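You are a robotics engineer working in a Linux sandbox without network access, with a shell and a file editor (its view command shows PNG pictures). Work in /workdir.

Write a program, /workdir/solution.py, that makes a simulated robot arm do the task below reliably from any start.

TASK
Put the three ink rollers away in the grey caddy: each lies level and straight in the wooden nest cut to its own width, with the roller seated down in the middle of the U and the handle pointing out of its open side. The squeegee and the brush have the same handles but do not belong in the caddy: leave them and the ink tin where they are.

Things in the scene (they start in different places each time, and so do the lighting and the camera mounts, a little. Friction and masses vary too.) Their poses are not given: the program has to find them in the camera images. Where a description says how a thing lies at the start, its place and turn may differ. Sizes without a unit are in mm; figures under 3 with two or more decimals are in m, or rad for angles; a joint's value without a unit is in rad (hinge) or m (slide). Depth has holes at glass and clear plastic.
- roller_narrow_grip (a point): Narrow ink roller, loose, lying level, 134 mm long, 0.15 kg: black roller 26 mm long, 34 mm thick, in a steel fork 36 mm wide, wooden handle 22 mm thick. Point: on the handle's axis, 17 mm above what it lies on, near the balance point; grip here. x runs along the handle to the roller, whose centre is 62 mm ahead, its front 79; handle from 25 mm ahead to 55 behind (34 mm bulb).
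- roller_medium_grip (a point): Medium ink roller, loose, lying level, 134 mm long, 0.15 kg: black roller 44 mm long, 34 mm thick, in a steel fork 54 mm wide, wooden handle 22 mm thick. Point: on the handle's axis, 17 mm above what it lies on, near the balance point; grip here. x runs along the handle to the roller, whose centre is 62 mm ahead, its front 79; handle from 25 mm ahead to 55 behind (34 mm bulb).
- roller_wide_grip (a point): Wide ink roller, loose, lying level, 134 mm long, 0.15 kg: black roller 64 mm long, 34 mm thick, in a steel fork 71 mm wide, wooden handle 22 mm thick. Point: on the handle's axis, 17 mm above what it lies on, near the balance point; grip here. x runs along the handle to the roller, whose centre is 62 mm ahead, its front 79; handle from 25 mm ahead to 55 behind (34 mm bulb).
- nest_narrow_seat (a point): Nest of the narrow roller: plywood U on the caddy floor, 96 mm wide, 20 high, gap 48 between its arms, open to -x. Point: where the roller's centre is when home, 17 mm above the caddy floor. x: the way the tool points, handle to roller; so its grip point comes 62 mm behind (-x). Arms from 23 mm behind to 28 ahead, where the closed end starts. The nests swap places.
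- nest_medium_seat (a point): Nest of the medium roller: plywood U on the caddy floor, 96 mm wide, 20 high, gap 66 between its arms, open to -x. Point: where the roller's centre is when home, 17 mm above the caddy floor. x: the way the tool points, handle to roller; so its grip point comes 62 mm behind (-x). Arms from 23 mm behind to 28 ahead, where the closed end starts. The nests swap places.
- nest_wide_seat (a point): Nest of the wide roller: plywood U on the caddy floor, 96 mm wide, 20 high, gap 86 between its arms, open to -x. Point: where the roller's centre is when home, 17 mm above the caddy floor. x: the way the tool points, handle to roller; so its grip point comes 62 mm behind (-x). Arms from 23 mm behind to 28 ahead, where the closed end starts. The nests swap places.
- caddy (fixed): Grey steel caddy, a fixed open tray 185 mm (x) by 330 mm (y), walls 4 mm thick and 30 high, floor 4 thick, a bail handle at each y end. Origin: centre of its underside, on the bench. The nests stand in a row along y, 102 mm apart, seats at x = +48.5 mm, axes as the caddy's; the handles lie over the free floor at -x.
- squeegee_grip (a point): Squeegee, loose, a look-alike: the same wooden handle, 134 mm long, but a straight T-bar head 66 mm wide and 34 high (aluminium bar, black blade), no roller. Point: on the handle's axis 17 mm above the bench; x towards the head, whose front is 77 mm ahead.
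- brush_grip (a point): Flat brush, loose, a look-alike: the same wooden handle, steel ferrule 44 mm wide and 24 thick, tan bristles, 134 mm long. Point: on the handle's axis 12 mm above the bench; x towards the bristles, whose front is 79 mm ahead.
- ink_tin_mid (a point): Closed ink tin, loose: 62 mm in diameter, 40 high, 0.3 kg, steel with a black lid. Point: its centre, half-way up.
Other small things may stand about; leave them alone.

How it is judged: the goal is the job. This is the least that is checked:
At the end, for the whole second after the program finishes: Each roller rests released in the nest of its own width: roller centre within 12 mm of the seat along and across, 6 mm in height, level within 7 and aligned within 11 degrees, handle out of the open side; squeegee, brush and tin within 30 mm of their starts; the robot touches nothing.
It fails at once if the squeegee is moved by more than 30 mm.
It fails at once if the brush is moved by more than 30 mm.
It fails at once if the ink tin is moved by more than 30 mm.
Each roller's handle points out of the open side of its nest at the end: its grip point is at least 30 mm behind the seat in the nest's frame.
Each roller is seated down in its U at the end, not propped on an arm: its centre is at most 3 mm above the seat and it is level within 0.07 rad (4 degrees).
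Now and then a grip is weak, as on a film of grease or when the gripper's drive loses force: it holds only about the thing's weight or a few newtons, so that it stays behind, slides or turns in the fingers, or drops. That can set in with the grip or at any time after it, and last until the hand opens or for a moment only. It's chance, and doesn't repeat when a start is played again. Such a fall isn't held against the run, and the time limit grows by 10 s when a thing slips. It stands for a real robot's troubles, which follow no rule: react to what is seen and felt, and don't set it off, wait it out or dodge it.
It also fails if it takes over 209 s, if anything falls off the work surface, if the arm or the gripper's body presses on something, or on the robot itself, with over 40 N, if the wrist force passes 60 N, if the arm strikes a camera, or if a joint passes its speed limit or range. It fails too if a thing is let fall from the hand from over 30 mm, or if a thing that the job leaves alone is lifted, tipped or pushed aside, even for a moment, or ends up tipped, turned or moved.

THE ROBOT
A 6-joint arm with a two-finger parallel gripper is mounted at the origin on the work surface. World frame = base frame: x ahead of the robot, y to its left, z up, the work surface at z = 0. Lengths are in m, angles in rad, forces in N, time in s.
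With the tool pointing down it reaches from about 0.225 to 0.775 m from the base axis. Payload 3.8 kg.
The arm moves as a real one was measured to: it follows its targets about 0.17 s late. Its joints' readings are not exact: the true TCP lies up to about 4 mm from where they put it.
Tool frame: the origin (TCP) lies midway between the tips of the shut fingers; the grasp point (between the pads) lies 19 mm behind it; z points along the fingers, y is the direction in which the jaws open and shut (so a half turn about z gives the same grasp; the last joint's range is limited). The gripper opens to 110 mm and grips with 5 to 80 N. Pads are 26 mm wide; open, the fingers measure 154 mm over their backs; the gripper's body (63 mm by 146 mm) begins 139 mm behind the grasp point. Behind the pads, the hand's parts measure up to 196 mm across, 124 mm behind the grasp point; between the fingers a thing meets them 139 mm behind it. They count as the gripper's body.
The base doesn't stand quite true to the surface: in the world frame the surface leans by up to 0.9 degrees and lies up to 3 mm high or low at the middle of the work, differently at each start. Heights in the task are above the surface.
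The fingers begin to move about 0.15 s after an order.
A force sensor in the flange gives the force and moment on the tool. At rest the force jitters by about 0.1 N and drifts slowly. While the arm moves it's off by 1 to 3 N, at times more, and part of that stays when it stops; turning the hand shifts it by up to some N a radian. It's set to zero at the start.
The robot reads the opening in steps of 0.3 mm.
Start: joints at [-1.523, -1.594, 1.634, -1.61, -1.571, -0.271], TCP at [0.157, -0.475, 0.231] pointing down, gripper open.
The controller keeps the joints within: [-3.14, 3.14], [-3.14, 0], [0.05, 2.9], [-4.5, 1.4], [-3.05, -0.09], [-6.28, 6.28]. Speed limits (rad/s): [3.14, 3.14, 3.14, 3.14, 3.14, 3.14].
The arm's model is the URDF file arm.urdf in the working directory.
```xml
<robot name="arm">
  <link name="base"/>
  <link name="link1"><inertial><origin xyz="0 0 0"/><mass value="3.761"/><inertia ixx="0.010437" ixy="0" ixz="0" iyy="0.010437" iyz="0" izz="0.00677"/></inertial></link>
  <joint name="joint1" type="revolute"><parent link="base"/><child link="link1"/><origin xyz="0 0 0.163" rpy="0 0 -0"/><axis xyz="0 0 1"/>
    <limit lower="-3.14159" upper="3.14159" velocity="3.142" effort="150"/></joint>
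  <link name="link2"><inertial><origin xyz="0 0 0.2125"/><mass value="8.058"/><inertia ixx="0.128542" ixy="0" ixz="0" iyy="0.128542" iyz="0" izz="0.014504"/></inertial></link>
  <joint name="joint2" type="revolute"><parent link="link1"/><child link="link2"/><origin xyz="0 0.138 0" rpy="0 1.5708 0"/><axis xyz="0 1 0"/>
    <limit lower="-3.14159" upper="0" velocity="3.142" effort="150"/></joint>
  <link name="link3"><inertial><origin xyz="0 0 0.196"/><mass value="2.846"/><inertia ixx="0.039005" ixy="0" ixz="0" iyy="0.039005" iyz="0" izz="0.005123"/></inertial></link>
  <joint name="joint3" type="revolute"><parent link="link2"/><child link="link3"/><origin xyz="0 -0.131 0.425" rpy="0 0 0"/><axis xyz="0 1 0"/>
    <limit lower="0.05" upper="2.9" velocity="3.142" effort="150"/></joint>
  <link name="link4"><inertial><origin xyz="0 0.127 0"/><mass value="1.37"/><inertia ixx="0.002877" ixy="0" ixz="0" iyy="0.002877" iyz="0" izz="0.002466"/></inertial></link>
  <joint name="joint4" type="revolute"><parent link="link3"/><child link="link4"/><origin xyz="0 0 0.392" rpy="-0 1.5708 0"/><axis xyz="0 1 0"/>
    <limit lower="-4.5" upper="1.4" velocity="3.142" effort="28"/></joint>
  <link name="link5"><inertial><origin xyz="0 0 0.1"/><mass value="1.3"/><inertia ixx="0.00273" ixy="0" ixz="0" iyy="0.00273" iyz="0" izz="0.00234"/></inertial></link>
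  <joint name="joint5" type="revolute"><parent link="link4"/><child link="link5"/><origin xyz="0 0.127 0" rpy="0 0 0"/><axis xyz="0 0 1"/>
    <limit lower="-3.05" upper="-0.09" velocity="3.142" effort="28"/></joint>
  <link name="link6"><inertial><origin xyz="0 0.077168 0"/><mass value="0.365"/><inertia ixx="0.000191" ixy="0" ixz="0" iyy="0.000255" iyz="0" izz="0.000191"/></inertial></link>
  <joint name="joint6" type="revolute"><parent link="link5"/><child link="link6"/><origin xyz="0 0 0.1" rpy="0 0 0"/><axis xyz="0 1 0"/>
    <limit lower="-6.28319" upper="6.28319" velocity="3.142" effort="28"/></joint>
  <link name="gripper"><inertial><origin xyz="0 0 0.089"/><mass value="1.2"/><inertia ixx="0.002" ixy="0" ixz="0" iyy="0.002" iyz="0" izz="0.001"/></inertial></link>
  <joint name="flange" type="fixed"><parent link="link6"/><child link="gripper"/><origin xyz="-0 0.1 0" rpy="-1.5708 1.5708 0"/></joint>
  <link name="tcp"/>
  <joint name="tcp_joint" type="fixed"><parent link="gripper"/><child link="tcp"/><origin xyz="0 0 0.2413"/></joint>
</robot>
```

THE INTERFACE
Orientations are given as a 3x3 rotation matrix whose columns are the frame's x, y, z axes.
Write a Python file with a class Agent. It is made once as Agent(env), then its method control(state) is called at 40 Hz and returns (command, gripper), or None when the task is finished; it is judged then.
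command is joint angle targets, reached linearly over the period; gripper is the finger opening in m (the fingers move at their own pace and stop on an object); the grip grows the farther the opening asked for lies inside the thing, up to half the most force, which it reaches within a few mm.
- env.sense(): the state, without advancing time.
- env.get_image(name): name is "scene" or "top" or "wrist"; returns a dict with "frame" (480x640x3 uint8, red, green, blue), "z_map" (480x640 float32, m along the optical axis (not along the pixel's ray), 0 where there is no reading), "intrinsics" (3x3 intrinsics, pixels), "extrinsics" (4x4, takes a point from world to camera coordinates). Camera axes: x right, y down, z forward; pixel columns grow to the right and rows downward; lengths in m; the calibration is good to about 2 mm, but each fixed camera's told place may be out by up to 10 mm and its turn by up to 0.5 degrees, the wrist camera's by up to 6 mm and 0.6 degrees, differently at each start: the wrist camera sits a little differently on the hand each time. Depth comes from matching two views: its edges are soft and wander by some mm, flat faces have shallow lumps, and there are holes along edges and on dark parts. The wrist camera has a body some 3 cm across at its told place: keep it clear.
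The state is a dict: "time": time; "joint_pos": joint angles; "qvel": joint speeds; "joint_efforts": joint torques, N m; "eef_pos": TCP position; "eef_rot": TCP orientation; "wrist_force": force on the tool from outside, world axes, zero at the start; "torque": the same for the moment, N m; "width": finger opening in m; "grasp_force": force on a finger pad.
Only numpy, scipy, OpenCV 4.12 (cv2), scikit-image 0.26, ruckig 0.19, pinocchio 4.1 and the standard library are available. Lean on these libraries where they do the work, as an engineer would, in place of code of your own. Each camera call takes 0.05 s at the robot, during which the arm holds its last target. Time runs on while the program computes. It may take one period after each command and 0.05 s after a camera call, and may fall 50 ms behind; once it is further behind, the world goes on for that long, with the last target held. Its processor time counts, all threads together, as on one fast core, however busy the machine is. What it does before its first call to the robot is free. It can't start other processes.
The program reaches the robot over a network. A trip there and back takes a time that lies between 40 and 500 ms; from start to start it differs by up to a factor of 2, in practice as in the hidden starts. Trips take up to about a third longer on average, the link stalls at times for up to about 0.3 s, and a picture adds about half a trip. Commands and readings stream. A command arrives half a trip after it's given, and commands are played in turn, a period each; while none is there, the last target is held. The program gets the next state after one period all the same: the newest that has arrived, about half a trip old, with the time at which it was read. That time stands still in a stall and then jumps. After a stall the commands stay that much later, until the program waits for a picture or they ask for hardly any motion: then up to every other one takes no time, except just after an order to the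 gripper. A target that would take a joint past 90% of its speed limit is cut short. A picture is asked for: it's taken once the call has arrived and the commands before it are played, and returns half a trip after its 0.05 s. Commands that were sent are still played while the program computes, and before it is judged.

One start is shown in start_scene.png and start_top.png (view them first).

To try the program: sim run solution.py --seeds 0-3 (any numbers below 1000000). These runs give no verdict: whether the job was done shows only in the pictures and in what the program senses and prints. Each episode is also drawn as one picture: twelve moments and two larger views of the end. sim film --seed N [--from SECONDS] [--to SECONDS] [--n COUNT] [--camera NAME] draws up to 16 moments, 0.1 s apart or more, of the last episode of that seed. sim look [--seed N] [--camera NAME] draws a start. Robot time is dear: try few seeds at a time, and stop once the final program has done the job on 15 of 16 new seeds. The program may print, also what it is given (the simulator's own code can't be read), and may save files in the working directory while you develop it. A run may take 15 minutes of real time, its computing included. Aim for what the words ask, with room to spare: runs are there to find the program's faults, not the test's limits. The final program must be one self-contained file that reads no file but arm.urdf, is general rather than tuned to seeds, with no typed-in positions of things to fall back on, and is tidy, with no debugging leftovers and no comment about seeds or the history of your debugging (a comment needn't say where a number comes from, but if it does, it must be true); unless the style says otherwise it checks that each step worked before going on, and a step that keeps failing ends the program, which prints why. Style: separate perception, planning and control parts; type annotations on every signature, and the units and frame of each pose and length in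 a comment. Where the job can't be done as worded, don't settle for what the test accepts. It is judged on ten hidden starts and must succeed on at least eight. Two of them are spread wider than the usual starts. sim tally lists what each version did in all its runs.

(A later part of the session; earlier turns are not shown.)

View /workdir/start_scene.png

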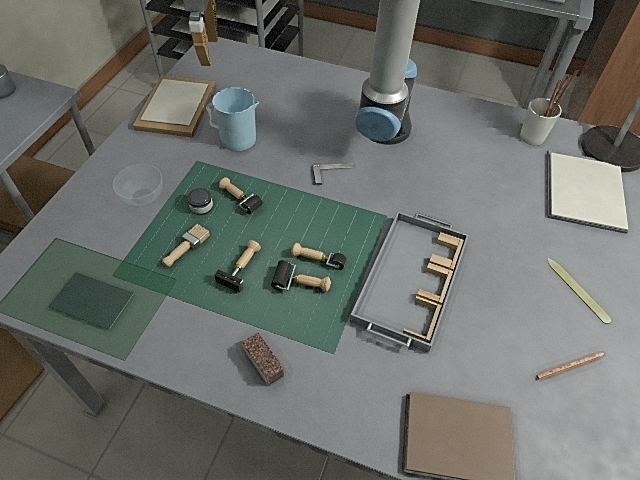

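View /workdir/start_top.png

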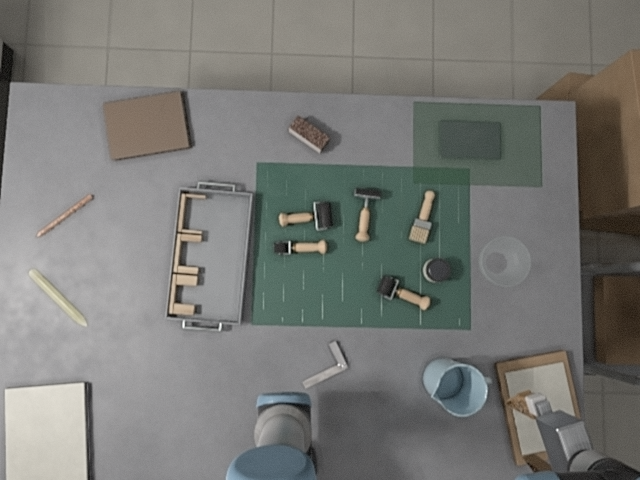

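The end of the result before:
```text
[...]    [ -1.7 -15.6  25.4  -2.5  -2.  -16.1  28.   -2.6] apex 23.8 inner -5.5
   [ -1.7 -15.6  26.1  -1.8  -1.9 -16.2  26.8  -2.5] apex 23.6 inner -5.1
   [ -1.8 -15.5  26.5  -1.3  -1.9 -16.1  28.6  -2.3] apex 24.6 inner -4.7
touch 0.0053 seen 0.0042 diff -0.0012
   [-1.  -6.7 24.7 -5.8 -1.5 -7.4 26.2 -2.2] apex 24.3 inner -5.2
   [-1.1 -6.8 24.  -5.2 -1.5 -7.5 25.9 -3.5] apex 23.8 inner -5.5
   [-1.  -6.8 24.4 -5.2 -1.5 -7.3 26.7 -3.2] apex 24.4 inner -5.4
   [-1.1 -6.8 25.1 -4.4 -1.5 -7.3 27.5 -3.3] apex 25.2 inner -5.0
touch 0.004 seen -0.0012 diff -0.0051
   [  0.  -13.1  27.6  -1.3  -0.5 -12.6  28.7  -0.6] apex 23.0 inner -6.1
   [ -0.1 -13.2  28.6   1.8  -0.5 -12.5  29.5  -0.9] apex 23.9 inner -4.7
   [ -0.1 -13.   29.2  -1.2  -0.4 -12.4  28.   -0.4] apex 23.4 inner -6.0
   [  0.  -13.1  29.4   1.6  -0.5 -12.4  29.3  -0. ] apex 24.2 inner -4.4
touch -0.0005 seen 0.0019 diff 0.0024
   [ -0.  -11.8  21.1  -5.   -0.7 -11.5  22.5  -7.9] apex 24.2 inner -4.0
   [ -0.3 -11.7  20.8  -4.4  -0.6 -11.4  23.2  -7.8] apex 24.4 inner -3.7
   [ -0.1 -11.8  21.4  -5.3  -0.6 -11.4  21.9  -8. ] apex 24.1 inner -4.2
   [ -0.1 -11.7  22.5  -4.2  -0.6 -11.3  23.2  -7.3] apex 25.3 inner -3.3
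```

```bash
cd /workdir; cat > solution.py <<'E'
"""Put three ink rollers away, each in the caddy nest of its own width.

The top camera gives rough places; the wrist camera, calibrated on the fingers it sees, gives
exact poses by fitting shape models to its depth. Every step is checked, and a roller that slips
or ends up badly seated is found and picked again.

Conventions: lengths in m, angles in rad, forces in N, times in s. A Pose is a 4x4 matrix that
takes points from the named frame to the world frame, unless a comment gives another parent.
  roller frame  origin at the grip point, x from handle to head, z up when it lies level
  caddy frame   origin at the centre of its underside, x towards the nests, z up
  hand frame    origin at the TCP, z from the fingertips up to the wrist, y along the jaws'
                travel, x towards the camera's side (the tool frame turned half about y)
"""
from __future__ import annotations

import itertools
from collections import Counter
from collections.abc import Callable, Generator
from dataclasses import dataclass
from typing import Any

import cv2
import numpy as np
import pinocchio as pin
import ruckig
from scipy.optimize import least_squares
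from scipy.spatial import cKDTree
from scipy.spatial.transform import Rotation

Array = np.ndarray
Pose = np.ndarray
Command = tuple[Array, float]  # joint targets in rad, finger opening in m
Steps = Generator[Command, None, Any]  # a behaviour: one command per control period


class JobFailed(Exception):
    """A step kept failing; the message says which."""


# ======================================================================================
# Shapes and geometry
# ======================================================================================

@dataclass(frozen=True)
class Size:
    """One of the three roller sizes."""
    name: str
    length: float  # m, of the black roller along its own axis
    gap: float  # m, between the arms of its nest


SIZES = (Size("narrow", 0.026, 0.048), Size("medium", 0.044, 0.066), Size("wide", 0.064, 0.086))

# Roller frame, m.
HEAD_X = 0.062
HEAD_RADIUS = 0.017
HANDLE_X = np.array([-0.055, -0.050, -0.044, -0.033, -0.020, 0.000, 0.015, 0.027])
HANDLE_RADIUS = np.array([0.0100, 0.0160, 0.0168, 0.0092, 0.0107, 0.0110, 0.0105, 0.0090])

# Caddy frame, m.
CADDY_HALF = np.array([0.0925, 0.165])
CADDY_WALL = 0.004
CADDY_FLOOR = 0.004
CADDY_HEIGHT = 0.030
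SEAT_X = 0.0485
SLOT_Y = (-0.102, 0.0, 0.102)
NEST_HALF_WIDTH = 0.048
NEST_TOP = CADDY_FLOOR + 0.020
NEST_X = (SEAT_X - 0.023, SEAT_X + 0.028, SEAT_X + 0.038)  # mouth, closed end, its back

# Hand frame, m.
PAD_HALF_WIDTH = 0.013
FINGER_TIP = 0.007  # thickness at the tip
FINGER_TAPER = 0.33  # thickness gained per length above the tip
FINGER_APEX = 0.0241  # how far past the tips the wedge of a finger, as seen in depth, runs out
FULL_OPENING = 0.110
TOOL_TO_HAND = np.diag([-1.0, 1.0, -1.0, 1.0])  # its own inverse


def pose(xyz: Any = (0.0, 0.0, 0.0), yaw: float = 0.0, pitch: float = 0.0, roll: float = 0.0) -> Pose:
    """Pose from a position (m) and z-y-x angles (rad), in the parent frame."""
    result = np.eye(4)
    result[:3, :3] = pin.rpy.rpyToMatrix(float(roll), float(pitch), float(yaw))
    result[:3, 3] = xyz
    return result


def angles(frame: Pose) -> Array:
    """Yaw, pitch and roll (rad) of a pose, in its parent frame."""
    return Rotation.from_matrix(frame[:3, :3]).as_euler("ZYX")


def wrap(angle: float) -> float:
    """The same angle within [-pi, pi)."""
    return (angle + np.pi) % (2 * np.pi) - np.pi


def raised(frame: Pose, height: float) -> Pose:
    """The pose moved up the world's z axis by height (m)."""
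    return pose((0, 0, height)) @ frame


def at_height(frame: Pose, z: float) -> Pose:
    """The pose moved straight up or down to world height z (m)."""
    return raised(frame, z - frame[2, 3])


def to_parent(frame: Pose, points: Array) -> Array:
    """Points (m) given in a frame, expressed in its parent."""
    return points @ frame[:3, :3].T + frame[:3, 3]


def to_local(frame: Pose, points: Array) -> Array:
    """Points (m) given in a frame's parent, expressed in the frame."""
    return (points - frame[:3, 3]) @ frame[:3, :3]


def apart(a: Pose, b: Pose) -> float:
    """Horizontal distance (m) between two origins."""
    return float(np.linalg.norm(a[:2, 3] - b[:2, 3]))


def corner_distance(a: Array, b: Array) -> Array:
    """Signed distance (m) to the overlap of two shapes whose faces meet at right angles."""
    return np.hypot(np.maximum(a, 0), np.maximum(b, 0)) + np.minimum(np.maximum(a, b), 0)


def handle_distance(p: Array) -> Array:
    """Signed distance (m) from roller-frame points to the wooden handle."""
    radial = np.hypot(p[..., 1], p[..., 2]) - np.interp(p[..., 0], HANDLE_X, HANDLE_RADIUS)
    return corner_distance(radial, np.maximum(HANDLE_X[0] - p[..., 0], p[..., 0] - HANDLE_X[-1]))


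def head_distance(p: Array, length: float) -> Array:
    """Signed distance (m) from roller-frame points to a black roller of this length (m)."""
    radial = np.hypot(p[..., 0] - HEAD_X, p[..., 2]) - HEAD_RADIUS
    return corner_distance(radial, np.abs(p[..., 1]) - length / 2)


def caddy_distance(p: Array, order: tuple[Size, ...]) -> Array:
    """Signed distance (m) from caddy-frame points to the caddy with its nests in this order."""
    x, y, z = p.T
    outline = corner_distance(np.abs(x) - CADDY_HALF[0], np.abs(y) - CADDY_HALF[1])
    walls = corner_distance(np.abs(outline + CADDY_WALL / 2) - CADDY_WALL / 2, z - CADDY_HEIGHT)
    floor = corner_distance(outline, z - CADDY_FLOOR)
    return np.minimum(np.minimum(walls, floor), corner_distance(nest_outline(x, y, order), z - NEST_TOP))


def nest_outline(x: Array, y: Array, order: tuple[Size, ...]) -> Array:
    """Signed distance (m) in the caddy's x-y plane to the wood of the nests."""
    slot = np.digitize(y, [SLOT_Y[0] / 2, SLOT_Y[2] / 2])
    across = np.abs(y - np.array(SLOT_Y)[slot])
    half_gap = np.array([size.gap / 2 for size in order])[slot]
    block = corner_distance(np.maximum(NEST_X[0] - x, x - NEST_X[2]), across - NEST_HALF_WIDTH)
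    return np.maximum(block, -corner_distance(x - NEST_X[1], across - half_gap))


def in_fingers(p: Array, opening: float, margin: float) -> Array:
    """Which hand-frame points lie within margin (m) of the fingers at this opening (m)."""
    outward = np.abs(p[..., 1]) - opening / 2
    thickness = FINGER_TIP + FINGER_TAPER * np.maximum(p[..., 2], 0)
    return ((np.abs(p[..., 0]) < PAD_HALF_WIDTH + margin) & (p[..., 2] > -margin)
            & (outward > -margin) & (outward < thickness + margin))


@dataclass
class Roller:
    size: Size
    pose: Pose  # roller frame in the world

    def lowest(self) -> float:
        """World height (m) of the roller's lowest point."""
        half = self.size.length / 2
        centres = to_parent(self.pose, np.array([[HEAD_X, -half, 0], [HEAD_X, half, 0], [HANDLE_X[2], 0, 0]]))
        rim = np.sqrt(max(0.0, 1 - self.pose[2, 1] ** 2))
        return float(np.min(centres[:, 2] - HEAD_RADIUS * np.array([rim, rim, 1.0])))


@dataclass
class Caddy:
    pose: Pose  # caddy frame in the world
    order: tuple[Size, ...]  # the nests, from -y to +y

    def home(self, size: Size) -> Pose:
        """World pose of the roller of this size when it is seated."""
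        return self.pose @ pose((SEAT_X - HEAD_X, SLOT_Y[self.order.index(size)], CADDY_FLOOR + HEAD_RADIUS))


# ======================================================================================
# Perception
# ======================================================================================

CELL = 0.003  # m, side of a cell in the maps seen from above
WORK_AREA = np.array([[0.10, -0.65], [0.88, 0.65]])  # m, world x-y corners of the area searched


def back_project(depth: Array, intrinsics: Array) -> Array:
    """Camera-frame point (m) of every pixel."""
    rows, cols = np.indices(depth.shape, dtype=np.float32)
    return np.stack([(cols - intrinsics[0, 2]) / intrinsics[0, 0] * depth,
                     (rows - intrinsics[1, 2]) / intrinsics[1, 1] * depth, depth], axis=-1)


def thinned(count: int, limit: int) -> slice:
    """An even selection of at most limit out of count items."""
    return slice(None, None, count // limit + 1)


def heights_above_bench(points: Array) -> Array:
    """Height (m) of each world point above the plane that most of the low ones lie in."""
    low = points[(np.abs(points[:, 2]) < 0.035)]
    if len(low) < 100:
        return points[:, 2]
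    low = low[thinned(len(low), 5000)]
    design = np.c_[low[:, :2], np.ones(len(low))]
    plane = np.array([0, 0, np.median(low[:, 2])])
    for band in (0.012, 0.008, 0.005, 0.004):
        near = np.abs(low[:, 2] - design @ plane) < band
        plane = np.linalg.lstsq(design[near], low[near, 2], rcond=None)[0]
    return points[:, 2] - points[:, :2] @ plane[:2] - plane[2]


class View:
    """One picture as labelled points in the world frame (m)."""

    def __init__(self, image: dict[str, Array], camera: Pose, hand: Pose | None = None,
                 opening: float = 0.0) -> None:
        """For a wrist picture, hand and opening (m) say where the fingers are; they are left out."""
        self.camera, self.hand, self.intrinsics = camera, hand, image["intrinsics"]
        self.depth = cv2.medianBlur(image["z_map"], 3)
        grid = to_parent(camera, back_project(self.depth, self.intrinsics))
        self.valid = self.depth > 0
        if hand is not None:
            local = to_local(hand, grid)
            fingers = self.valid & (in_fingers(local, opening + 0.005, 0.004) | (local[..., 2] > 0.085))
            self.valid &= cv2.dilate(fingers.astype(np.uint8), np.ones((7, 7), np.uint8)) == 0
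        self.points = grid[self.valid]
        self.height = heights_above_bench(self.points)
        step = cv2.morphologyEx(self.depth, cv2.MORPH_GRADIENT, np.ones((3, 3), np.uint8))
        self.sharp = (step < 0.012 * self.depth)[self.valid]  # not smeared across a depth edge
        colour = cv2.blur(image["frame"], (3, 3))[self.valid].astype(np.float32)
        colour /= self._bench_tint(colour)
        red, green, blue = colour.T
        self.wood = (red - blue > 0.055 * (red + green + blue) + 3) & (red > green)

    def _bench_tint(self, colour: Array) -> Array:
        """Relative red, green and blue of the light, from the grey parts of the bench."""
        sample = colour[np.abs(self.height) < 0.008][::7] + 1
        ratios = sample / sample.mean(axis=1, keepdims=True)
        grey = ratios[np.ptp(ratios, axis=1) < 0.16]
        return np.median(grey, axis=0) if len(grey) > 300 else np.ones(3)

    def map_of(self, label: Array, area: Array) -> Array:
        """Share of the points with this label in each cell [x, y] of a world area (corners, m)."""
        shape = np.ceil((area[1] - area[0]) / CELL).astype(int)
        cells = np.round((self.points[:, :2] - area[0]) / CELL).astype(int)
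        inside = np.all((cells >= 0) & (cells < shape), axis=1)
        index = np.ravel_multi_index(cells[inside].T, shape)
        hits, total = (cv2.GaussianBlur(np.bincount(index, weights, shape.prod()).reshape(shape)
                                        .astype(np.float32), (3, 3), 0.5) for weights in (label[inside], None))
        return hits / (total + 0.02)

    def agreement(self, samples: Array) -> float:
        """Share of these world surface points (m) that the depth confirms, of those not hidden."""
        local = to_local(self.camera, samples)
        cols, rows = np.round(local @ self.intrinsics.T / local[:, 2:]).astype(int).T[:2]
        seen = (cols >= 0) & (cols < self.depth.shape[1]) & (rows >= 0) & (rows < self.depth.shape[0])
        seen[seen] = self.valid[rows[seen], cols[seen]]
        behind = self.depth[rows[seen], cols[seen]] - local[seen, 2]
        behind = behind[behind > -0.008]
        return float(np.sum(np.abs(behind) < 0.0035) / max(len(behind), 0.3 * len(samples)))


class WristCamera:
    """The wrist camera's mount, corrected by where it sees the open fingers."""

    def __init__(self, image: dict[str, Array], hand: Pose, opening: float) -> None:
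        """Calibrate on a picture taken at rest at this hand pose and opening (m)."""
        self.told = np.linalg.inv(image["extrinsics"] @ hand)  # camera in the hand frame
        points = to_parent(self.told, back_project(image["z_map"], image["intrinsics"])[image["z_map"] > 0])
        points = points[(points[:, 2] > 0.010) & (points[:, 2] < 0.080) & (np.abs(points[:, 0]) < 0.03)]
        error = np.mean([self._finger_offset(points, side, opening) for side in (-1, 1)], axis=0)
        if not np.linalg.norm(error) < 0.015:
            raise JobFailed("the wrist camera does not see the fingers where they should be")
        self.mount = pose(-error) @ self.told  # camera in the hand frame

    @staticmethod
    def _finger_offset(points: Array, side: int, opening: float) -> Array:
        """How far (m, hand frame) one finger appears from its place: by its flank, pad and taper."""
        x, y, z = points[points[:, 1] * side > opening / 4].T
        pad_y = np.median(y[(x > -0.005) & (x < 0.003) & (z < 0.060)])
        outward = (y - pad_y) * side
        flank_x = np.median(x[(outward > 0.003) & (outward < 0.012) & (z > 0.035) & (z < 0.070)])
        flank = (np.abs(x - flank_x) < 0.0015) & (z > 0.020) & (z < 0.065)
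        apex_z = np.percentile(z[flank] - outward[flank] / FINGER_TAPER, 3)
        return np.array([flank_x - PAD_HALF_WIDTH, pad_y - side * opening / 2, apex_z + FINGER_APEX])

    def view(self, image: dict[str, Array], opening: float) -> View:
        """The picture in the world frame, with the fingers at this opening (m)."""
        hand = np.linalg.inv(self.told @ image["extrinsics"])
        return View(image, hand @ self.mount, hand, opening)


def template_axes(reach: float, yaw: float) -> tuple[Array, Array]:
    """For a square template of half-size reach (m): each cell's x and y (m) in a frame turned by yaw."""
    half = int(reach / CELL)
    x, y = np.mgrid[-half:half + 1, -half:half + 1] * CELL
    return x * np.cos(yaw) + y * np.sin(yaw), y * np.cos(yaw) - x * np.sin(yaw)


def contrast(share: Array, present: Array, absent: Array) -> Array:
    """At every place of a map: its mean under one template region less its mean under another."""
    kernel = (present / present.sum() - absent / absent.sum()).astype(np.float32)
    return cv2.filter2D(share, -1, kernel, borderType=cv2.BORDER_CONSTANT)


def best_matches(score_at: Callable[[float], Array], yaw_step: float, area: Array,
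                 least: float, limit: int) -> list[Pose]:
    """World poses (z = 0) of the best separate peaks of a template score, best first."""
    yaws = np.arange(-np.pi, np.pi, yaw_step)
    scores = np.stack([score_at(yaw) for yaw in yaws])
    best = scores.max(axis=0)
    matches = []
    while len(matches) < limit and best.max() > least:
        i, j = np.unravel_index(best.argmax(), best.shape)
        matches.append(pose((*(area[0] + CELL * np.array([i, j])), 0), yaws[scores[:, i, j].argmax()]))
        cv2.circle(best, (int(j), int(i)), int(0.032 / CELL), 0, -1)
    return matches


def spot_caddy(view: View) -> Pose | None:
    """Rough world pose of the caddy: a ring of wall round a bare floor, with wood along one side."""
    standing = (view.height > 0.010) & (view.height < 0.045)
    walls, wood = view.map_of(standing, WORK_AREA), view.map_of(standing & view.wood, WORK_AREA)

    def score_at(yaw: float) -> Array:
        x, y = template_axes(0.195, yaw)
        outline = np.maximum(np.abs(x) - CADDY_HALF[0], np.abs(y) - CADDY_HALF[1])
        floor = (outline < -0.015) & (x < NEST_X[0] - 0.01)
        nests = nest_outline(x, y, (SIZES[1],) * 3) < 0
        return contrast(walls, np.abs(outline + CADDY_WALL / 2) < 0.004, floor) + contrast(wood, nests, floor)

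    matches = best_matches(score_at, np.radians(4), WORK_AREA, 0.6, 1)
    return matches[0] if matches else None


def spot_tools(view: View, area: Array, usable: Array) -> list[Pose]:
    """Rough world poses of wooden handles with a bulky head not of wood, most roller-like first."""
    wood = view.map_of(usable & view.wood & (view.height > 0.008), area)
    heads = view.map_of(usable & ~view.wood & (view.height > 0.012), area)

    def score_at(yaw: float) -> Array:
        x, y = template_axes(0.095, yaw)
        handle = (x > -0.052) & (x < 0.022) & (np.abs(y) < 0.008)
        around = (x > -0.066) & (x < 0.045) & (np.abs(y) < 0.028) & ((np.abs(y) > 0.019) | (x > 0.034))
        head = (np.abs(x - HEAD_X) < 0.016) & (np.abs(y) < 0.011)
        return np.sqrt(np.maximum(contrast(wood, handle, around), 0) * np.maximum(contrast(heads, head, handle), 0))

    return best_matches(score_at, np.radians(6), area, 0.4, 6)


def fit_shape(start: Pose, points: Array, distance: Callable[[Array, Array], Array],
              gates: tuple[float, ...]) -> Pose:
    """World pose that lays a shape on world points, using those within each gate (m) in turn.

    distance takes points in the shape's frame and their indices, and gives signed distances (m).
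    """
    frame, indices = start, np.arange(len(points))
    for gate in gates:
        local = to_local(frame, points)
        near = indices[np.abs(distance(local, indices)) < gate]
        if len(near) < 50:
            break
        near = near[thinned(len(near), 2500)]

        def residuals(step: Array) -> Array:
            misfit = distance(to_local(pose(step[:3], *step[3:]), local[near]), near)
            return np.r_[misfit, 0.05 * step[:3], 0.003 * step[3:]]  # damped where the points say little

        step = least_squares(residuals, np.zeros(6), loss="cauchy", f_scale=gate / 4,
                             x_scale=[1, 1, 1, 15, 15, 15], ftol=1e-3, gtol=None, max_nfev=20).x
        frame = frame @ pose(step[:3], *step[3:])
    return frame


def fit_caddy(view: View, start: Caddy, gates: tuple[float, ...]) -> Caddy:
    """The caddy's pose refined on a wrist picture."""
    local = to_local(start.pose, view.points)
    beyond = np.max(np.abs(local[:, :2]) - CADDY_HALF, axis=1)
    standing = view.sharp & (view.height > 0.010) & (beyond < gates[0])
    floor = np.flatnonzero(view.sharp & (view.height < 0.008) & (beyond < -0.015))
    points = np.r_[view.points[standing], view.points[floor[thinned(len(floor), standing.sum() // 3 + 1)]]]
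    return Caddy(fit_shape(start.pose, points, lambda p, _: caddy_distance(p, start.order), gates), start.order)


def read_nests(view: View, rough: Pose) -> Caddy | None:
    """Exact pose of the empty caddy and the order of its nests, from a wrist picture of it all."""
    tops = view.points[view.sharp & view.wood & (view.height > 0.015)]
    if len(tops) < 500:
        return None
    start = at_height(rough, float(np.median(tops[:, 2])) - NEST_TOP)
    frame = fit_caddy(view, Caddy(start, (SIZES[1],) * 3), (0.020, 0.010, 0.005)).pose
    x, y, _ = to_local(frame, view.points).T
    row = view.sharp & (x > NEST_X[0] + 0.005) & (x < NEST_X[1] - 0.008) & (np.abs(y) < SLOT_Y[2] + NEST_HALF_WIDTH)
    solid = view.height[row] > (CADDY_FLOOR + NEST_TOP) / 2
    match = {order: np.mean((nest_outline(x[row], y[row], order) < 0) == solid)
             for order in itertools.permutations(SIZES)}
    order = max(match, key=match.get)
    return fit_caddy(view, Caddy(frame, order), (0.005, 0.003)) if match[order] > 0.9 else None


def loose_points(view: View, caddy: Caddy) -> Array:
    """Which points of a wrist picture belong to neither the bench nor the caddy."""
    loose = view.height > 0.008
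    loose[loose] = caddy_distance(to_local(caddy.pose, view.points[loose]), caddy.order) > 0.003
    return loose


def roller_distance(p: Array, wood: Array, length: float) -> Array:
    """Signed distance (m) of roller-frame points: wood ones to the handle, the others to the head."""
    return np.where(wood, handle_distance(p), head_distance(p, length))


def fit_roller_pose(view: View, usable: Array, start: Pose, length: float, gates: tuple[float, ...]) -> Pose:
    """World pose of a roller of this length (m), with its z axis in the upper half."""
    keep = usable & view.sharp
    wood = view.wood[keep]
    frame = fit_shape(start, view.points[keep], lambda p, i: roller_distance(p, wood[i], length), gates)
    return frame if frame[2, 2] >= 0 else frame @ pose(roll=np.pi)


def roller_support(view: View, roller: Roller) -> tuple[float, float]:
    """Shares of the handle's and the head's near side that the depth confirms."""
    eye = to_local(roller.pose, view.camera[:3, 3])
    x, turn = (a.ravel() for a in np.meshgrid(np.linspace(-0.048, 0.022, 20), np.linspace(-0.5, 0.5, 5)))
    turn, radius = turn + np.arctan2(eye[1], eye[2]), np.interp(x, HANDLE_X, HANDLE_RADIUS)
    handle = np.c_[x, radius * np.sin(turn), radius * np.cos(turn)]
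    reach = roller.size.length / 2 - 0.004
    y, turn = (a.ravel() for a in np.meshgrid(np.linspace(-reach, reach, 12), np.linspace(-0.9, 0.9, 13)))
    turn = turn + np.arctan2(eye[0] - HEAD_X, eye[2])
    head = np.c_[HEAD_X + HEAD_RADIUS * np.sin(turn), y, HEAD_RADIUS * np.cos(turn)]
    return view.agreement(to_parent(roller.pose, handle)), view.agreement(to_parent(roller.pose, head))


def has_fork(view: View, frame: Pose) -> bool:
    """Whether the steel fork's crossbar shows beside the stem, where a squeegee has nothing."""
    x, y, z = to_local(frame, view.points[~view.wood]).T
    return np.sum((np.abs(x - 0.038) < 0.005) & (np.abs(y) > 0.008) & (np.abs(y) < 0.017) & (np.abs(z) < 0.007)) > 20


def identify_roller(view: View, usable: Array, rough: Pose) -> Roller | None:
    """The roller lying at a rough world pose (x, y and yaw), or None if the thing there is no roller."""
    keep = usable & view.sharp
    x, y, z = to_local(rough, view.points[keep]).T
    on_handle = view.wood[keep] & (np.abs(x + 0.005) < 0.020) & (np.abs(y) < 0.012)
    on_head = ~view.wood[keep] & (np.abs(x - HEAD_X) < 0.012) & (np.abs(y) < 0.010)
    if min(on_handle.sum(), on_head.sum()) < 30:
        return None
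    grip_z = np.percentile(z[on_handle], 70) - HANDLE_RADIUS[5]
    head_z = np.percentile(z[on_head], 70) - HEAD_RADIUS
    start = rough @ pose((0, 0, grip_z), pitch=np.arctan2(grip_z - head_z, HEAD_X))
    frame = fit_roller_pose(view, usable, start, SIZES[-1].length, (0.012, 0.006, 0.003))

    local = to_local(frame, view.points[keep & ~view.wood])
    barrel = local[(np.abs(head_distance(local, 0.076)) < 0.002) & (local[:, 2] > 0.008), 1]
    if len(barrel) < 100:
        return None
    length = np.ptp(np.percentile(barrel, [10, 90])) / 0.8
    size = min(SIZES, key=lambda s: abs(s.length - length))
    roller = Roller(size, fit_roller_pose(view, usable, frame, size.length, (0.003,)))
    confirmed = min(roller_support(view, roller)) > 0.8 and has_fork(view, roller.pose)
    return roller if confirmed and abs(size.length - length) < 0.008 else None


def find_held_roller(view: View, usable: Array, size: Size) -> Roller | None:
    """The roller between the fingers, however it has slid or turned there; None if there is none."""
    keep = np.flatnonzero(usable & view.sharp)
    keep = keep[np.linalg.norm(view.points[keep] - view.hand[:3, 3], axis=1) < 0.12]
    keep = keep[thinned(len(keep), 500)]
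    local, wood = to_local(view.hand, view.points[keep]), view.wood[keep]
    guesses = [pose((0, 0, height), pitch=pitch) @ pose((slide, 0, 0))  # roller in the hand frame
               for pitch in np.radians(np.arange(-84, 85, 6)) for slide in np.arange(-0.024, 0.033, 0.008)
               for height in (0.003, 0.011)]
    best = min(guesses, key=lambda g: np.minimum(
        np.abs(roller_distance(to_local(g, local), wood, size.length)), 0.006).sum())
    roller = Roller(size, fit_roller_pose(view, usable, view.hand @ best, size.length, (0.010, 0.005, 0.003)))
    handle, head = roller_support(view, roller)
    gripped = handle_distance(to_local(roller.pose, view.hand[:3, 3])) < 0.012
    return roller if gripped and head > 0.6 and handle > 0.4 else None


def sees_load(view: View, opening: float) -> bool:
    """Whether anything shows at the fingertips, between fingers at this opening (m)."""
    x, y, z = to_local(view.hand, view.points[view.sharp]).T
    return np.sum((np.abs(x) < 0.030) & (np.abs(y) < opening / 2) & (z > -0.010) & (z < 0.050)) > 100


def is_seated(roller: Roller, caddy: Caddy) -> bool:
    """Whether the roller lies level, straight and down in the middle of its own nest."""
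    offset = np.linalg.inv(caddy.home(roller.size)) @ roller.pose
    centre = to_parent(offset, np.array([HEAD_X, 0, 0])) - [HEAD_X, 0, 0]
    return bool(np.all(np.abs(centre) < [0.006, 0.005, 0.002]) and np.all(np.abs(angles(offset)) < [0.08, 0.04, 0.07]))


def standing_points(view: View) -> Array:
    """World points (m) of the things on the bench, one per map cell, without the robot's own base."""
    points = view.points[(view.height > 0.014) & (view.height < 0.20)]
    points = points[np.linalg.norm(points[:, :2], axis=1) > 0.19]
    points = points[np.unique(np.round(points / CELL).astype(int), axis=0, return_index=True)[1]]
    return points[cKDTree(points).query(points, 8)[0][:, -1] < 0.009]


# ======================================================================================
# Planning
# ======================================================================================

TRAVEL_Z = 0.100  # m, world height of the TCP for looking and carrying
REACH = (0.245, 0.760)  # m from the base axis, for poses that may be moved to suit the arm
GRIP_DEPTH = 0.011  # m that the fingertips reach below the handle's axis
RELEASE_OPENING = 0.042  # m
RELEASE_GAP = 0.0012  # m under the roller when the fingers open
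HOVER = 0.032  # m above the release pose, where a roller is clear of the nests and the walls


def within_reach(hand: Pose) -> Pose:
    """The hand pose moved towards or away from the base axis until it is easy to reach."""
    result, radius = hand.copy(), np.linalg.norm(hand[:2, 3])
    result[:2, 3] *= np.clip(radius, *REACH) / radius
    return result


def look_pose(tool: Pose) -> Pose:
    """Hand pose from which the wrist camera sees a whole tool between the open fingers."""
    return within_reach(pose((*tool[:2, 3], TRAVEL_Z + 0.01), angles(tool)[0]) @ pose((-0.030, 0, 0)))


def overview_pose(caddy: Pose) -> Pose:
    """Hand pose from which the wrist camera sees the whole caddy beyond the fingertips."""
    return within_reach(pose((*caddy[:2, 3], 0.19), angles(caddy)[0]) @ pose((-0.060, 0.010, 0)))


def dead_band(angle: float, least: float, most: float) -> float:
    """The angle (rad) limited to +-most, or zero if it is smaller than least."""
    return 0.0 if abs(angle) < least else float(np.clip(angle, -most, most))


def plan_grasp(roller: Roller, view: View) -> tuple[Pose, float] | None:
    """Hand pose and opening (m) nearest to the ideal grip at which the fingers meet nothing."""
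    local = to_local(roller.pose, view.points)
    others = ((np.linalg.norm(local[:, :2], axis=1) < 0.085) & (view.sharp | (view.height > 0.015))
              & (handle_distance(local) > 0.005))
    points = view.points[others & view.sharp]
    yaw, pitch, roll = angles(roller.pose)
    pitch, roll = dead_band(pitch, 0.07, 0.45), dead_band(roll, 0.10, 0.35)
    options = itertools.product((0.0, -0.007, 0.007, -0.014, 0.014, -0.021), (GRIP_DEPTH, 0.008, 0.005),
                                (0.046, 0.038, 0.031), (0.0, -0.2, 0.2, -0.4, 0.4))

    def cost(option: tuple[float, ...]) -> float:
        slide, depth, opening, lean = option
        return abs(slide) + 2 * (GRIP_DEPTH - depth) - 0.5 * opening + 0.08 * abs(lean)

    for slide, depth, opening, lean in sorted(options, key=cost):
        hand = pose(to_parent(roller.pose, np.array([slide, 0, 0])), yaw, pitch, roll + lean) @ pose((0, 0, -depth))
        if abs(roll + lean) < 0.45 and in_fingers(to_local(hand, points), opening, 0.003).sum() < 5:
            return hand, opening
    return None


def fit_for_nest(grip: Pose) -> bool:
    """Whether a roller held like this (roller in the hand frame) can be laid in its nest."""
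    _, pitch, roll = np.abs(angles(grip))
    return bool(pitch < 0.35 and roll < 0.25 and -0.017 < grip[0, 3] < 0.030)


def plan_release(size: Size, grip: Pose, target: Pose) -> Pose:
    """Hand pose that brings a roller (grip: roller in the hand frame) down at a level world pose.

    The hand leans to undo a tilt in the grip as far as it can, and stops where the roller or a
    fingertip is about to touch.
    """
    yaw, pitch, roll = angles(target @ np.linalg.inv(grip))
    hand = pose((0, 0, 0), yaw, np.clip(pitch, -0.7, 0.7), dead_band(roll, 0.05, 0.45))
    centre = np.array([HEAD_X, 0, 0])
    hand[:3, 3] = to_parent(target, centre) - to_parent(hand @ grip, centre)
    tips = np.array([(x * PAD_HALF_WIDTH, y * (RELEASE_OPENING / 2 + FINGER_TIP), 0) for x in (-1, 1) for y in (-1, 1)])
    roller_gap = Roller(size, hand @ grip).lowest() - Roller(size, target).lowest()
    tip_gap = to_local(target, to_parent(hand, tips))[:, 2].min() + HEAD_RADIUS
    return raised(hand, max(RELEASE_GAP - roller_gap, 0.0025 - tip_gap))


def travel_height(way: list[Pose], standing: Array, hang: float) -> float:
    """World height (m) at which the TCP, and what hangs (m) under it, clears the things along a way."""
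    line = np.concatenate([np.linspace(a[:2, 3], b[:2, 3], 30) for a, b in itertools.pairwise(way)])
    near = cKDTree(line).query(standing[:, :2])[0] < 0.10
    return max(TRAVEL_Z, float(standing[near, 2].max(initial=0)) + hang + 0.025)


def plan_carry(start: Pose, goal: Pose, standing: Array) -> list[Pose]:
    """Hand poses from start to goal, by a detour if that keeps the load from passing over things."""
    things = cKDTree(standing[:, :2])
    a, b = start[:2, 3], goal[:2, 3]
    yaw, turn = angles(start)[0], wrap(angles(goal)[0] - angles(start)[0])

    def cost(corners: list[Array]) -> float:
        total = 0.0
        for p, q in itertools.pairwise(corners):
            line = np.linspace(p, q, 25)
            radius = np.linalg.norm(line[1:], axis=1)
            if len(corners) > 2 and (radius.min() < 0.28 or radius.max() > REACH[1]):
                return np.inf
            over = np.clip(1 - things.query(line)[0] / 0.075, 0, 1)
            total += np.linalg.norm(q - p) * (1 + 8 * over.mean())
        return total

    vias = [(a + b) / 2 + offset for offset in np.mgrid[-0.24:0.25:0.04, -0.24:0.25:0.04].reshape(2, -1).T]
    via = min(vias, key=lambda v: cost([a, v, b]))
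    if cost([a, via, b]) + 0.12 >= cost([a, b]):
        return [start, goal]
    share = np.linalg.norm(via - a) / (np.linalg.norm(via - a) + np.linalg.norm(b - via))
    return [start, pose((*via, start[2, 3]), yaw + share * turn), goal]


# ======================================================================================
# Control
# ======================================================================================

PERIOD = 0.025  # s
EMPTY_WIDTH = 0.003  # m, fingers that shut further than this hold nothing


@dataclass(frozen=True)
class Pace:
    speed: float  # m/s
    turn: float  # rad/s


FREE, LOADED, NEAR, CREEP = Pace(0.28, 1.3), Pace(0.18, 0.9), Pace(0.08, 0.5), Pace(0.025, 0.2)


class Arm:
    """Smooth straight-line motion of the hand, and the fingers."""

    def __init__(self) -> None:
        self.model = pin.buildModelFromUrdf("arm.urdf")
        self.data = self.model.createData()
        self.tcp = self.model.getFrameId("tcp")
        self.state: dict[str, Any] = {}  # newest readings
        self.joints = np.zeros(6)  # rad, as last commanded
        self.place = np.zeros(6)  # commanded hand: world x, y, z (m), unwrapped yaw, pitch, roll (rad)
        self.opening = FULL_OPENING  # m, as last commanded

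    def start(self) -> None:
        """Take the present readings as the commanded pose."""
        self.joints = np.array(self.state["joint_pos"])
        self.place = np.r_[self.sensed[:3, 3], angles(self.sensed)]

    @property
    def hand(self) -> Pose:
        """World pose of the hand as last commanded."""
        return pose(self.place[:3], *self.place[3:])

    @property
    def sensed(self) -> Pose:
        """World pose of the hand as last read."""
        tool = pose(self.state["eef_pos"])
        tool[:3, :3] = self.state["eef_rot"]
        return tool @ TOOL_TO_HAND

    def is_empty(self) -> bool:
        """Whether the fingers have shut on nothing."""
        return self.state["width"] < EMPTY_WIDTH

    def _solve(self, hand: Pose) -> Array:
        """Joint angles (rad) for a world hand pose close to the commanded one."""
        goal, joints = hand @ TOOL_TO_HAND, self.joints.copy()
        for _ in range(10):
            jacobian = pin.computeFrameJacobian(self.model, self.data, joints, self.tcp, pin.LOCAL_WORLD_ALIGNED)
            now = pin.updateFramePlacement(self.model, self.data, self.tcp)
            error = np.r_[goal[:3, 3] - now.translation, pin.log3(goal[:3, :3] @ now.rotation.T)]
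            if np.linalg.norm(error) < 1e-6:
                if np.all((joints > self.model.lowerPositionLimit) & (joints < self.model.upperPositionLimit)):
                    return joints
                break
            joints += np.linalg.solve(jacobian, error)
        raise JobFailed(f"the hand cannot reach {hand[:3, 3].round(3)}")

    def move(self, goal: Pose, pace: Pace, stop: Callable[[], bool] | None = None) -> Steps:
        """Move the hand to a world pose; brake and return False as soon as stop() holds."""
        yaw, pitch, roll = angles(goal)
        yaw = self.place[3] + wrap(yaw - self.place[3])
        twist = yaw - np.arctan2(goal[1, 3], goal[0, 3])
        if abs(twist) > 2 * np.pi - 0.9:  # go the other way round, to spare the last joint's range
            yaw -= np.sign(twist) * 2 * np.pi
        start, travel = self.place, np.r_[goal[:3, 3], yaw, pitch, roll] - self.place
        duration = max(np.linalg.norm(travel[:3]) / pace.speed, abs(travel[3]) / pace.turn,
                       2 * np.linalg.norm(travel[4:]) / pace.turn, 0.02)

        planner, request, result = ruckig.Ruckig(1, PERIOD), ruckig.InputParameter(1), ruckig.OutputParameter(1)
        request.current_position, request.target_position = [0.0], [duration]
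        request.max_velocity, request.max_acceleration, request.max_jerk = [1.0], [3.0], [20.0]
        moving = completed = True
        while moving:
            if completed and stop is not None and stop():
                completed = False
                request.control_interface = ruckig.ControlInterface.Velocity
                request.max_acceleration, request.max_jerk = [6.0], [60.0]
            moving = planner.update(request, result) == ruckig.Result.Working
            result.pass_to_input(request)
            self.place = start + travel * min(result.new_position[0] / duration, 1.0)
            self.joints = self._solve(self.hand)
            yield self.joints, self.opening
        return completed

    def wait(self, duration: float) -> Steps:
        """Hold still for a duration (s)."""
        for _ in range(round(duration / PERIOD)):
            yield self.joints, self.opening

    def wait_until(self, done: Callable[[], bool], timeout: float) -> Steps:
        """Hold still until done() holds or the timeout (s) passes; return whether it held."""
        for _ in range(round(timeout / PERIOD)):
            if done():
                return True
            yield self.joints, self.opening
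        return done()

    def force_guard(self, limit: float) -> Callable[[], bool]:
        """A test for the upward force on the hand having grown by limit (N) from now."""
        base = self.state["wrist_force"][2]
        return lambda: self.state["wrist_force"][2] - base > limit

    def open(self, opening: float) -> Steps:
        """Set the fingers to an opening (m); return whether they got there."""
        self.opening = opening
        return (yield from self.wait_until(lambda: abs(self.state["width"] - opening) < 0.002, 3.0))

    def grip(self) -> Steps:
        """Shut the fingers; return whether they stopped on something as thick as a handle."""
        before, self.opening = self.state["width"], 0.0
        history: list[tuple[float, float]] = []

        def stopped() -> bool:
            time, width = self.state["time"], self.state["width"]
            history.append((time, width))
            earlier = [w for t, w in history if t < time - 0.2]
            return bool(earlier) and width < before - 0.004 and earlier[-1] - width < 0.0005

        yield from self.wait_until(stopped, 3.5)
        return 0.014 < self.state["width"] < 0.028


# ======================================================================================
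# The job
# ======================================================================================

MAX_PICKS = 5  # tries for one roller
MAX_ROUNDS = 4  # searches of the bench and checks of the caddy


class Agent:
    """Runs the job as one generator of commands."""

    def __init__(self, env: Any) -> None:
        cv2.setNumThreads(1)
        self.env = env
        self.arm = Arm()
        self.camera: WristCamera
        self.caddy: Caddy
        self.parked: Pose  # hand pose that leaves the top camera a free view
        self.standing = np.zeros((0, 3))  # m, world points of the things on the bench
        self.top_shift = np.zeros(3)  # m, from where the top camera sees things to where they are
        self.seated: set[Size] = set()
        self.picks: Counter[Size] = Counter()
        self.free_spots: dict[Size, Pose] = {}  # where each roller first lay
        self.steps = self._run()

    def control(self, state: dict[str, Any]) -> Command | None:
        self.arm.state = state
        return next(self.steps, None)

    def _report(self, text: str) -> None:
        print(f"[{self.arm.state['time']:6.1f} s] {text}")

    def _run(self) -> Steps:
        self.arm.start()
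        try:
            yield from self._job()
            self._report("done: all three rollers are seated")
        except JobFailed as failure:
            self._report(f"giving up: {failure}")

    def _job(self) -> Steps:
        self.parked = self.arm.hand
        self.camera = WristCamera(self.env.get_image("wrist"), self.parked, self.arm.state["width"])
        top = self._top_view()
        yield from self._find_caddy(top)
        leads = self._leads_from(top)
        for _ in range(MAX_ROUNDS):
            yield from self._follow(leads)
            if len(self.seated) < len(SIZES):
                self._report("searching the bench again")
                yield from self._travel(self.parked)
                yield from self.arm.wait(0.3)
                leads = self._leads_from(self._top_view())
                continue
            leads = yield from self._check_caddy()
            if not leads:
                return
        missing = ", ".join(size.name for size in SIZES if size not in self.seated)
        raise JobFailed(f"could not find or seat these rollers: {missing}")

    # ---- looking -------------------------------------------------------------------------

    def _top_view(self) -> View:
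        image = self.env.get_image("top")
        return View(image, pose(self.top_shift) @ np.linalg.inv(image["extrinsics"]))

    def _wrist_view(self) -> Steps:
        """Let the arm come to rest and return what the wrist camera sees."""
        yield from self.arm.wait(0.35)
        image = self.env.get_image("wrist")
        self.arm.state = self.env.sense()
        return self.camera.view(image, self.arm.state["width"])

    def _find_caddy(self, top: View) -> Steps:
        """Locate the caddy and read its nests; it also shows how far the top camera is out."""
        self.standing = standing_points(top)
        rough = spot_caddy(top)
        if rough is None:
            raise JobFailed("the top camera shows no caddy")
        for dx, dy in ((0, 0), (0.012, 0.012), (-0.012, -0.012), (0.012, -0.012), (-0.012, 0.012)):
            guess = rough @ pose((dx, dy, 0))
            yield from self._travel(overview_pose(guess))
            caddy = read_nests((yield from self._wrist_view()), guess)
            if caddy is not None:
                self.caddy = caddy
                self.top_shift[:2] = caddy.pose[:2, 3] - rough[:2, 3]
                top.points += self.top_shift
                self._report("nests: " + ", ".join(size.name for size in caddy.order))
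                return
        raise JobFailed("the nests in the caddy cannot be made out")

    def _is_done(self, tool: Pose) -> bool:
        """Whether a rough world pose is that of a roller known to be seated."""
        return any(apart(tool, self.caddy.home(size)) < 0.02 for size in self.seated)

    def _leads_from(self, top: View) -> list[Pose]:
        """Rough world poses to inspect: the likely rollers, nearest the caddy first, then the rest."""
        self.standing = standing_points(top)
        leads = [lead for lead in spot_tools(top, WORK_AREA, top.height < 0.10) if not self._is_done(lead)]
        likely = len(SIZES) - len(self.seated)
        return sorted(leads[:likely], key=lambda lead: apart(lead, self.caddy.pose)) + leads[likely:]

    def _view_and_loose(self) -> Steps:
        """Return a wrist view and its loose points; over the caddy, refresh the caddy's pose too."""
        view = yield from self._wrist_view()
        if np.all(np.abs(to_local(self.caddy.pose, view.hand[:3, 3])[:2]) < CADDY_HALF - 0.02):
            self.caddy = fit_caddy(view, self.caddy, (0.004, 0.002))
        return view, loose_points(view, self.caddy)

    def _inspect(self, lead: Pose) -> Steps:
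        """Look closely near a rough world pose; return the roller there and the view, or None."""
        self.arm.opening = FULL_OPENING
        for _ in range(3):
            yield from self._travel(look_pose(lead))
            yield from self.arm.open(FULL_OPENING)
            view, loose = yield from self._view_and_loose()
            area = lead[:2, 3] + np.array([[-0.19], [0.19]])
            tools = [tool for tool in spot_tools(view, area, loose)
                     if apart(tool, lead) < 0.09 and not self._is_done(tool)]
            if not tools:
                return None
            tool = min(tools, key=lambda t: apart(t, lead))
            if apart(tool, lead) < 0.025 and abs(wrap(angles(tool)[0] - angles(lead)[0])) < 0.35:
                roller = identify_roller(view, loose, tool)
                return None if roller is None else (roller, view)
            lead = tool
        return None

    def _check_caddy(self) -> Steps:
        """Look at all nests at once; return the home poses of rollers that are not seated after all."""
        yield from self._travel(overview_pose(self.caddy.pose))
        view, loose = yield from self._view_and_loose()
        for size in SIZES:
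            frame = fit_roller_pose(view, loose, self.caddy.home(size), size.length, (0.010, 0.004))
            roller = Roller(size, frame)
            if min(roller_support(view, roller)) < 0.7 or not is_seated(roller, self.caddy):
                self._report(f"the {size.name} roller needs another look")
                self.seated.discard(size)
        return [self.caddy.home(size) for size in SIZES if size not in self.seated]

    # ---- handling ------------------------------------------------------------------------

    def _follow(self, leads: list[Pose]) -> Steps:
        """Inspect each lead and put away the roller found; where it was let go is the next lead."""
        while leads and len(self.seated) < len(SIZES):
            found = yield from self._inspect(leads.pop(0))
            if found is None:
                self._report("no roller here")
                continue
            roller, view = found
            if is_seated(roller, self.caddy):
                self._report(f"the {roller.size.name} roller is seated")
                self.seated.add(roller.size)
                continue
            self.seated.discard(roller.size)
            self.picks[roller.size] += 1
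            if self.picks[roller.size] > MAX_PICKS:
                raise JobFailed(f"the {roller.size.name} roller is not seated after {MAX_PICKS} tries")
            leads.insert(0, (yield from self._put_away(roller, view)))

    def _travel(self, goal: Pose) -> Steps:
        """Take the empty hand to a world pose, over whatever stands on the way."""
        z = travel_height([self.arm.hand, goal], self.standing, 0.0)
        if self.arm.hand[2, 3] < z - 0.005:
            yield from self.arm.move(at_height(self.arm.hand, z), FREE)
        if goal[2, 3] < z:
            yield from self.arm.move(at_height(goal, z), FREE)
        yield from self.arm.move(goal, FREE)

    def _put_away(self, roller: Roller, view: View) -> Steps:
        """One try at taking a roller to its nest; return the rough world pose where it was left."""
        size = roller.size
        self._report(f"picking the {size.name} roller")
        self.free_spots.setdefault(size, roller.pose)
        self.standing = self.standing[roller_clearance(roller, self.standing) > 0.02]
        if not (yield from self._pick(roller, view)):
            return roller.pose
        if not (yield from self.arm.move(at_height(self.arm.hand, TRAVEL_Z), NEAR, self.arm.is_empty)):
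            return self._lost(size)
        grip = yield from self._read_grip(size)
        if grip is not None and fit_for_nest(grip):
            if not (yield from self._carry(size, grip, self.caddy.home(size))):
                return self._lost(size)
            grip = yield from self._line_up(size, grip)
        if grip is None:
            return self._lost(size)
        target = self.caddy.home(size)
        if not fit_for_nest(grip):
            self._report(f"the {size.name} roller has moved in the fingers: laying it down to grip it anew")
            target = self.free_spots[size]
            if not (yield from self._carry(size, grip, target)):
                return self._lost(size)
            grip = yield from self._read_grip(size)
            if grip is None:
                return self._lost(size)
        yield from self._lay_down(plan_release(size, grip, target))
        return target

    def _lost(self, size: Size) -> Pose:
        """Report an empty hand; return the world pose under which the roller should lie."""
        self._report(f"the {size.name} roller has slipped out")
        return self.arm.sensed

    def _pick(self, roller: Roller, view: View) -> Steps:
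        """Shut the fingers on the handle; on failure withdraw them and return False."""
        grasp = plan_grasp(roller, view)
        if grasp is None:
            self._report("no room for the fingers at the handle")
            return False
        hand, self.arm.opening = grasp
        above = hand @ pose((0, 0, 0.055))
        yield from self.arm.move(above, LOADED)
        yield from self.arm.open(grasp[1])
        blocked = self.arm.force_guard(8.0)
        if ((yield from self.arm.move(hand @ pose((0, 0, 0.012)), NEAR, blocked))
                and (yield from self.arm.move(hand, CREEP, blocked))):
            yield from self.arm.wait(0.1)
            if (yield from self.arm.grip()):
                return True
            yield from self.arm.open(grasp[1])
        self._report("the fingers did not get hold of the handle")
        yield from self.arm.move(above, NEAR)
        return False

    def _read_grip(self, size: Size) -> Steps:
        """Return the held roller's pose in the hand frame, or None if the hand is empty."""
        for _ in range(3):
            view, loose = yield from self._view_and_loose()
            if self.arm.is_empty():
                return None
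            roller = find_held_roller(view, loose, size)
            if roller is not None:
                return np.linalg.inv(view.hand) @ roller.pose
        if sees_load(view, self.arm.state["width"]):
            raise JobFailed(f"cannot make out how the {size.name} roller sits in the fingers")
        return None

    def _carry(self, size: Size, grip: Pose, target: Pose) -> Steps:
        """Carry the roller to high above a world pose; return False if it falls out on the way."""
        beside = np.max(np.abs(to_local(self.caddy.pose, self.standing)[:, :2]) - CADDY_HALF, axis=1) > 0.02
        way = plan_carry(self.arm.hand, plan_release(size, grip, target), self.standing[beside])
        hang = self.arm.hand[2, 3] - Roller(size, self.arm.hand @ grip).lowest()
        z = travel_height(way, self.standing, hang)
        for hand in way:
            if not (yield from self.arm.move(at_height(hand, z), LOADED, self.arm.is_empty)):
                return False
        return True

    def _line_up(self, size: Size, grip: Pose) -> Steps:
        """Hover just over the nest until roller and nest, seen together, agree; return the last grip."""
        for _ in range(3):
            hover = raised(plan_release(size, grip, self.caddy.home(size)), HOVER)
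            yield from self.arm.move(hover, NEAR, self.arm.is_empty)
            grip = yield from self._read_grip(size)
            if grip is None or not fit_for_nest(grip):
                break
            wanted = raised(plan_release(size, grip, self.caddy.home(size)), HOVER)
            if np.linalg.norm(wanted[:3, 3] - hover[:3, 3]) < 0.004:
                break
        return grip

    def _lay_down(self, release: Pose) -> Steps:
        """Lower the hand to a world pose, let go and rise clear."""
        yield from self.arm.move(raised(release, HOVER), NEAR)
        touched = self.arm.force_guard(6.0)
        if (yield from self.arm.move(raised(release, 0.010), NEAR, touched)):
            yield from self.arm.move(release, CREEP, touched)
        yield from self.arm.wait(0.1)
        if not (yield from self.arm.open(RELEASE_OPENING)):
            raise JobFailed("the fingers do not open")
        yield from self.arm.move(self.arm.hand @ pose((0, 0, 0.065)), NEAR)
E
python3 - <<'E'
s=open('/workdir/solution.py').read()
s=s.replace('''        self.standing = self.standing[roller_clearance(roller, self.standing) > 0.02]
''','''        self.standing = self.standing[~roller.covers(self.standing)]
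''')
s=s.replace('''        return float(np.min(centres[:, 2] - HEAD_RADIUS * np.array([rim, rim, 1.0])))
''','''        return float(np.min(centres[:, 2] - HEAD_RADIUS * np.array([rim, rim, 1.0])))

    def covers(self, points: Array) -> Array:
        """Which world points (m), as roughly as the top camera places them, are on this roller."""
        local = to_local(self.pose, points)
        return np.minimum(handle_distance(local), head_distance(local, self.size.length)) < 0.02
''')
s=s.replace('''    others = ((np.linalg.norm(local[:, :2], axis=1) < 0.085) & (view.sharp | (view.height > 0.015))
              & (handle_distance(local) > 0.005))
    points = view.points[others & view.sharp]
''','''    points = view.points[view.sharp & (np.linalg.norm(local[:, :2], axis=1) < 0.07) & (handle_distance(local) > 0.005)]
''')
open('/workdir/solution.py','w').write(s)
E
cat > off.py <<'E'
import pickle,glob,time
from solution import *
np.set_printoptions(precision=4,suppress=True,linewidth=150)
def hp(st):
    a=Arm();a.state=st;return a.sensed
def d(p):return np.r_[p[:3,3]*1e3,np.degrees(angles(p))].round(1)
if __name__=='__main__':
  for f in sorted(glob.glob('data/[pt]_*')):
    D=pickle.load(open(f,'rb'));print(f)
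    cam=WristCamera(D['wrist'],hp(D['st']),D['st']['width']);print(' cal',(cam.mount-cam.told)[:3,3])
    t=time.process_time();top=View(D['top'],np.linalg.inv(D['top']['extrinsics']));c=spot_caddy(top);t1=time.process_time()
    L=spot_tools(top,WORK_AREA,top.height<.1);S=standing_points(top);print(' caddy',d(c),t1-t,time.process_time()-t1,len(S));[print('   ',d(l)) for l in L]
    im,st=D['views'][6 if '/p_' in f else 1];t=time.process_time();v=cam.view(im,st['width']);C=read_nests(v,c);print(' nests',C and (d(C.pose),[s.name for s in C.order]),time.process_time()-t)
    C=C or Caddy(c,SIZES)
    for im,st in D['views'][:4 if '/p_' in f else 1]:
        v=cam.view(im,st['width']);lo=loose_points(v,C)
        for l in spot_tools(v,st['eef_pos'][:2]+np.array([[-.3],[.3]]),lo):
            t=time.process_time();r=identify_roller(v,lo,l);print('     ',d(l),r and (r.size.name,d(r.pose),roller_support(v,r)),round(time.process_time()-t,2))
E
python3 off.py
```

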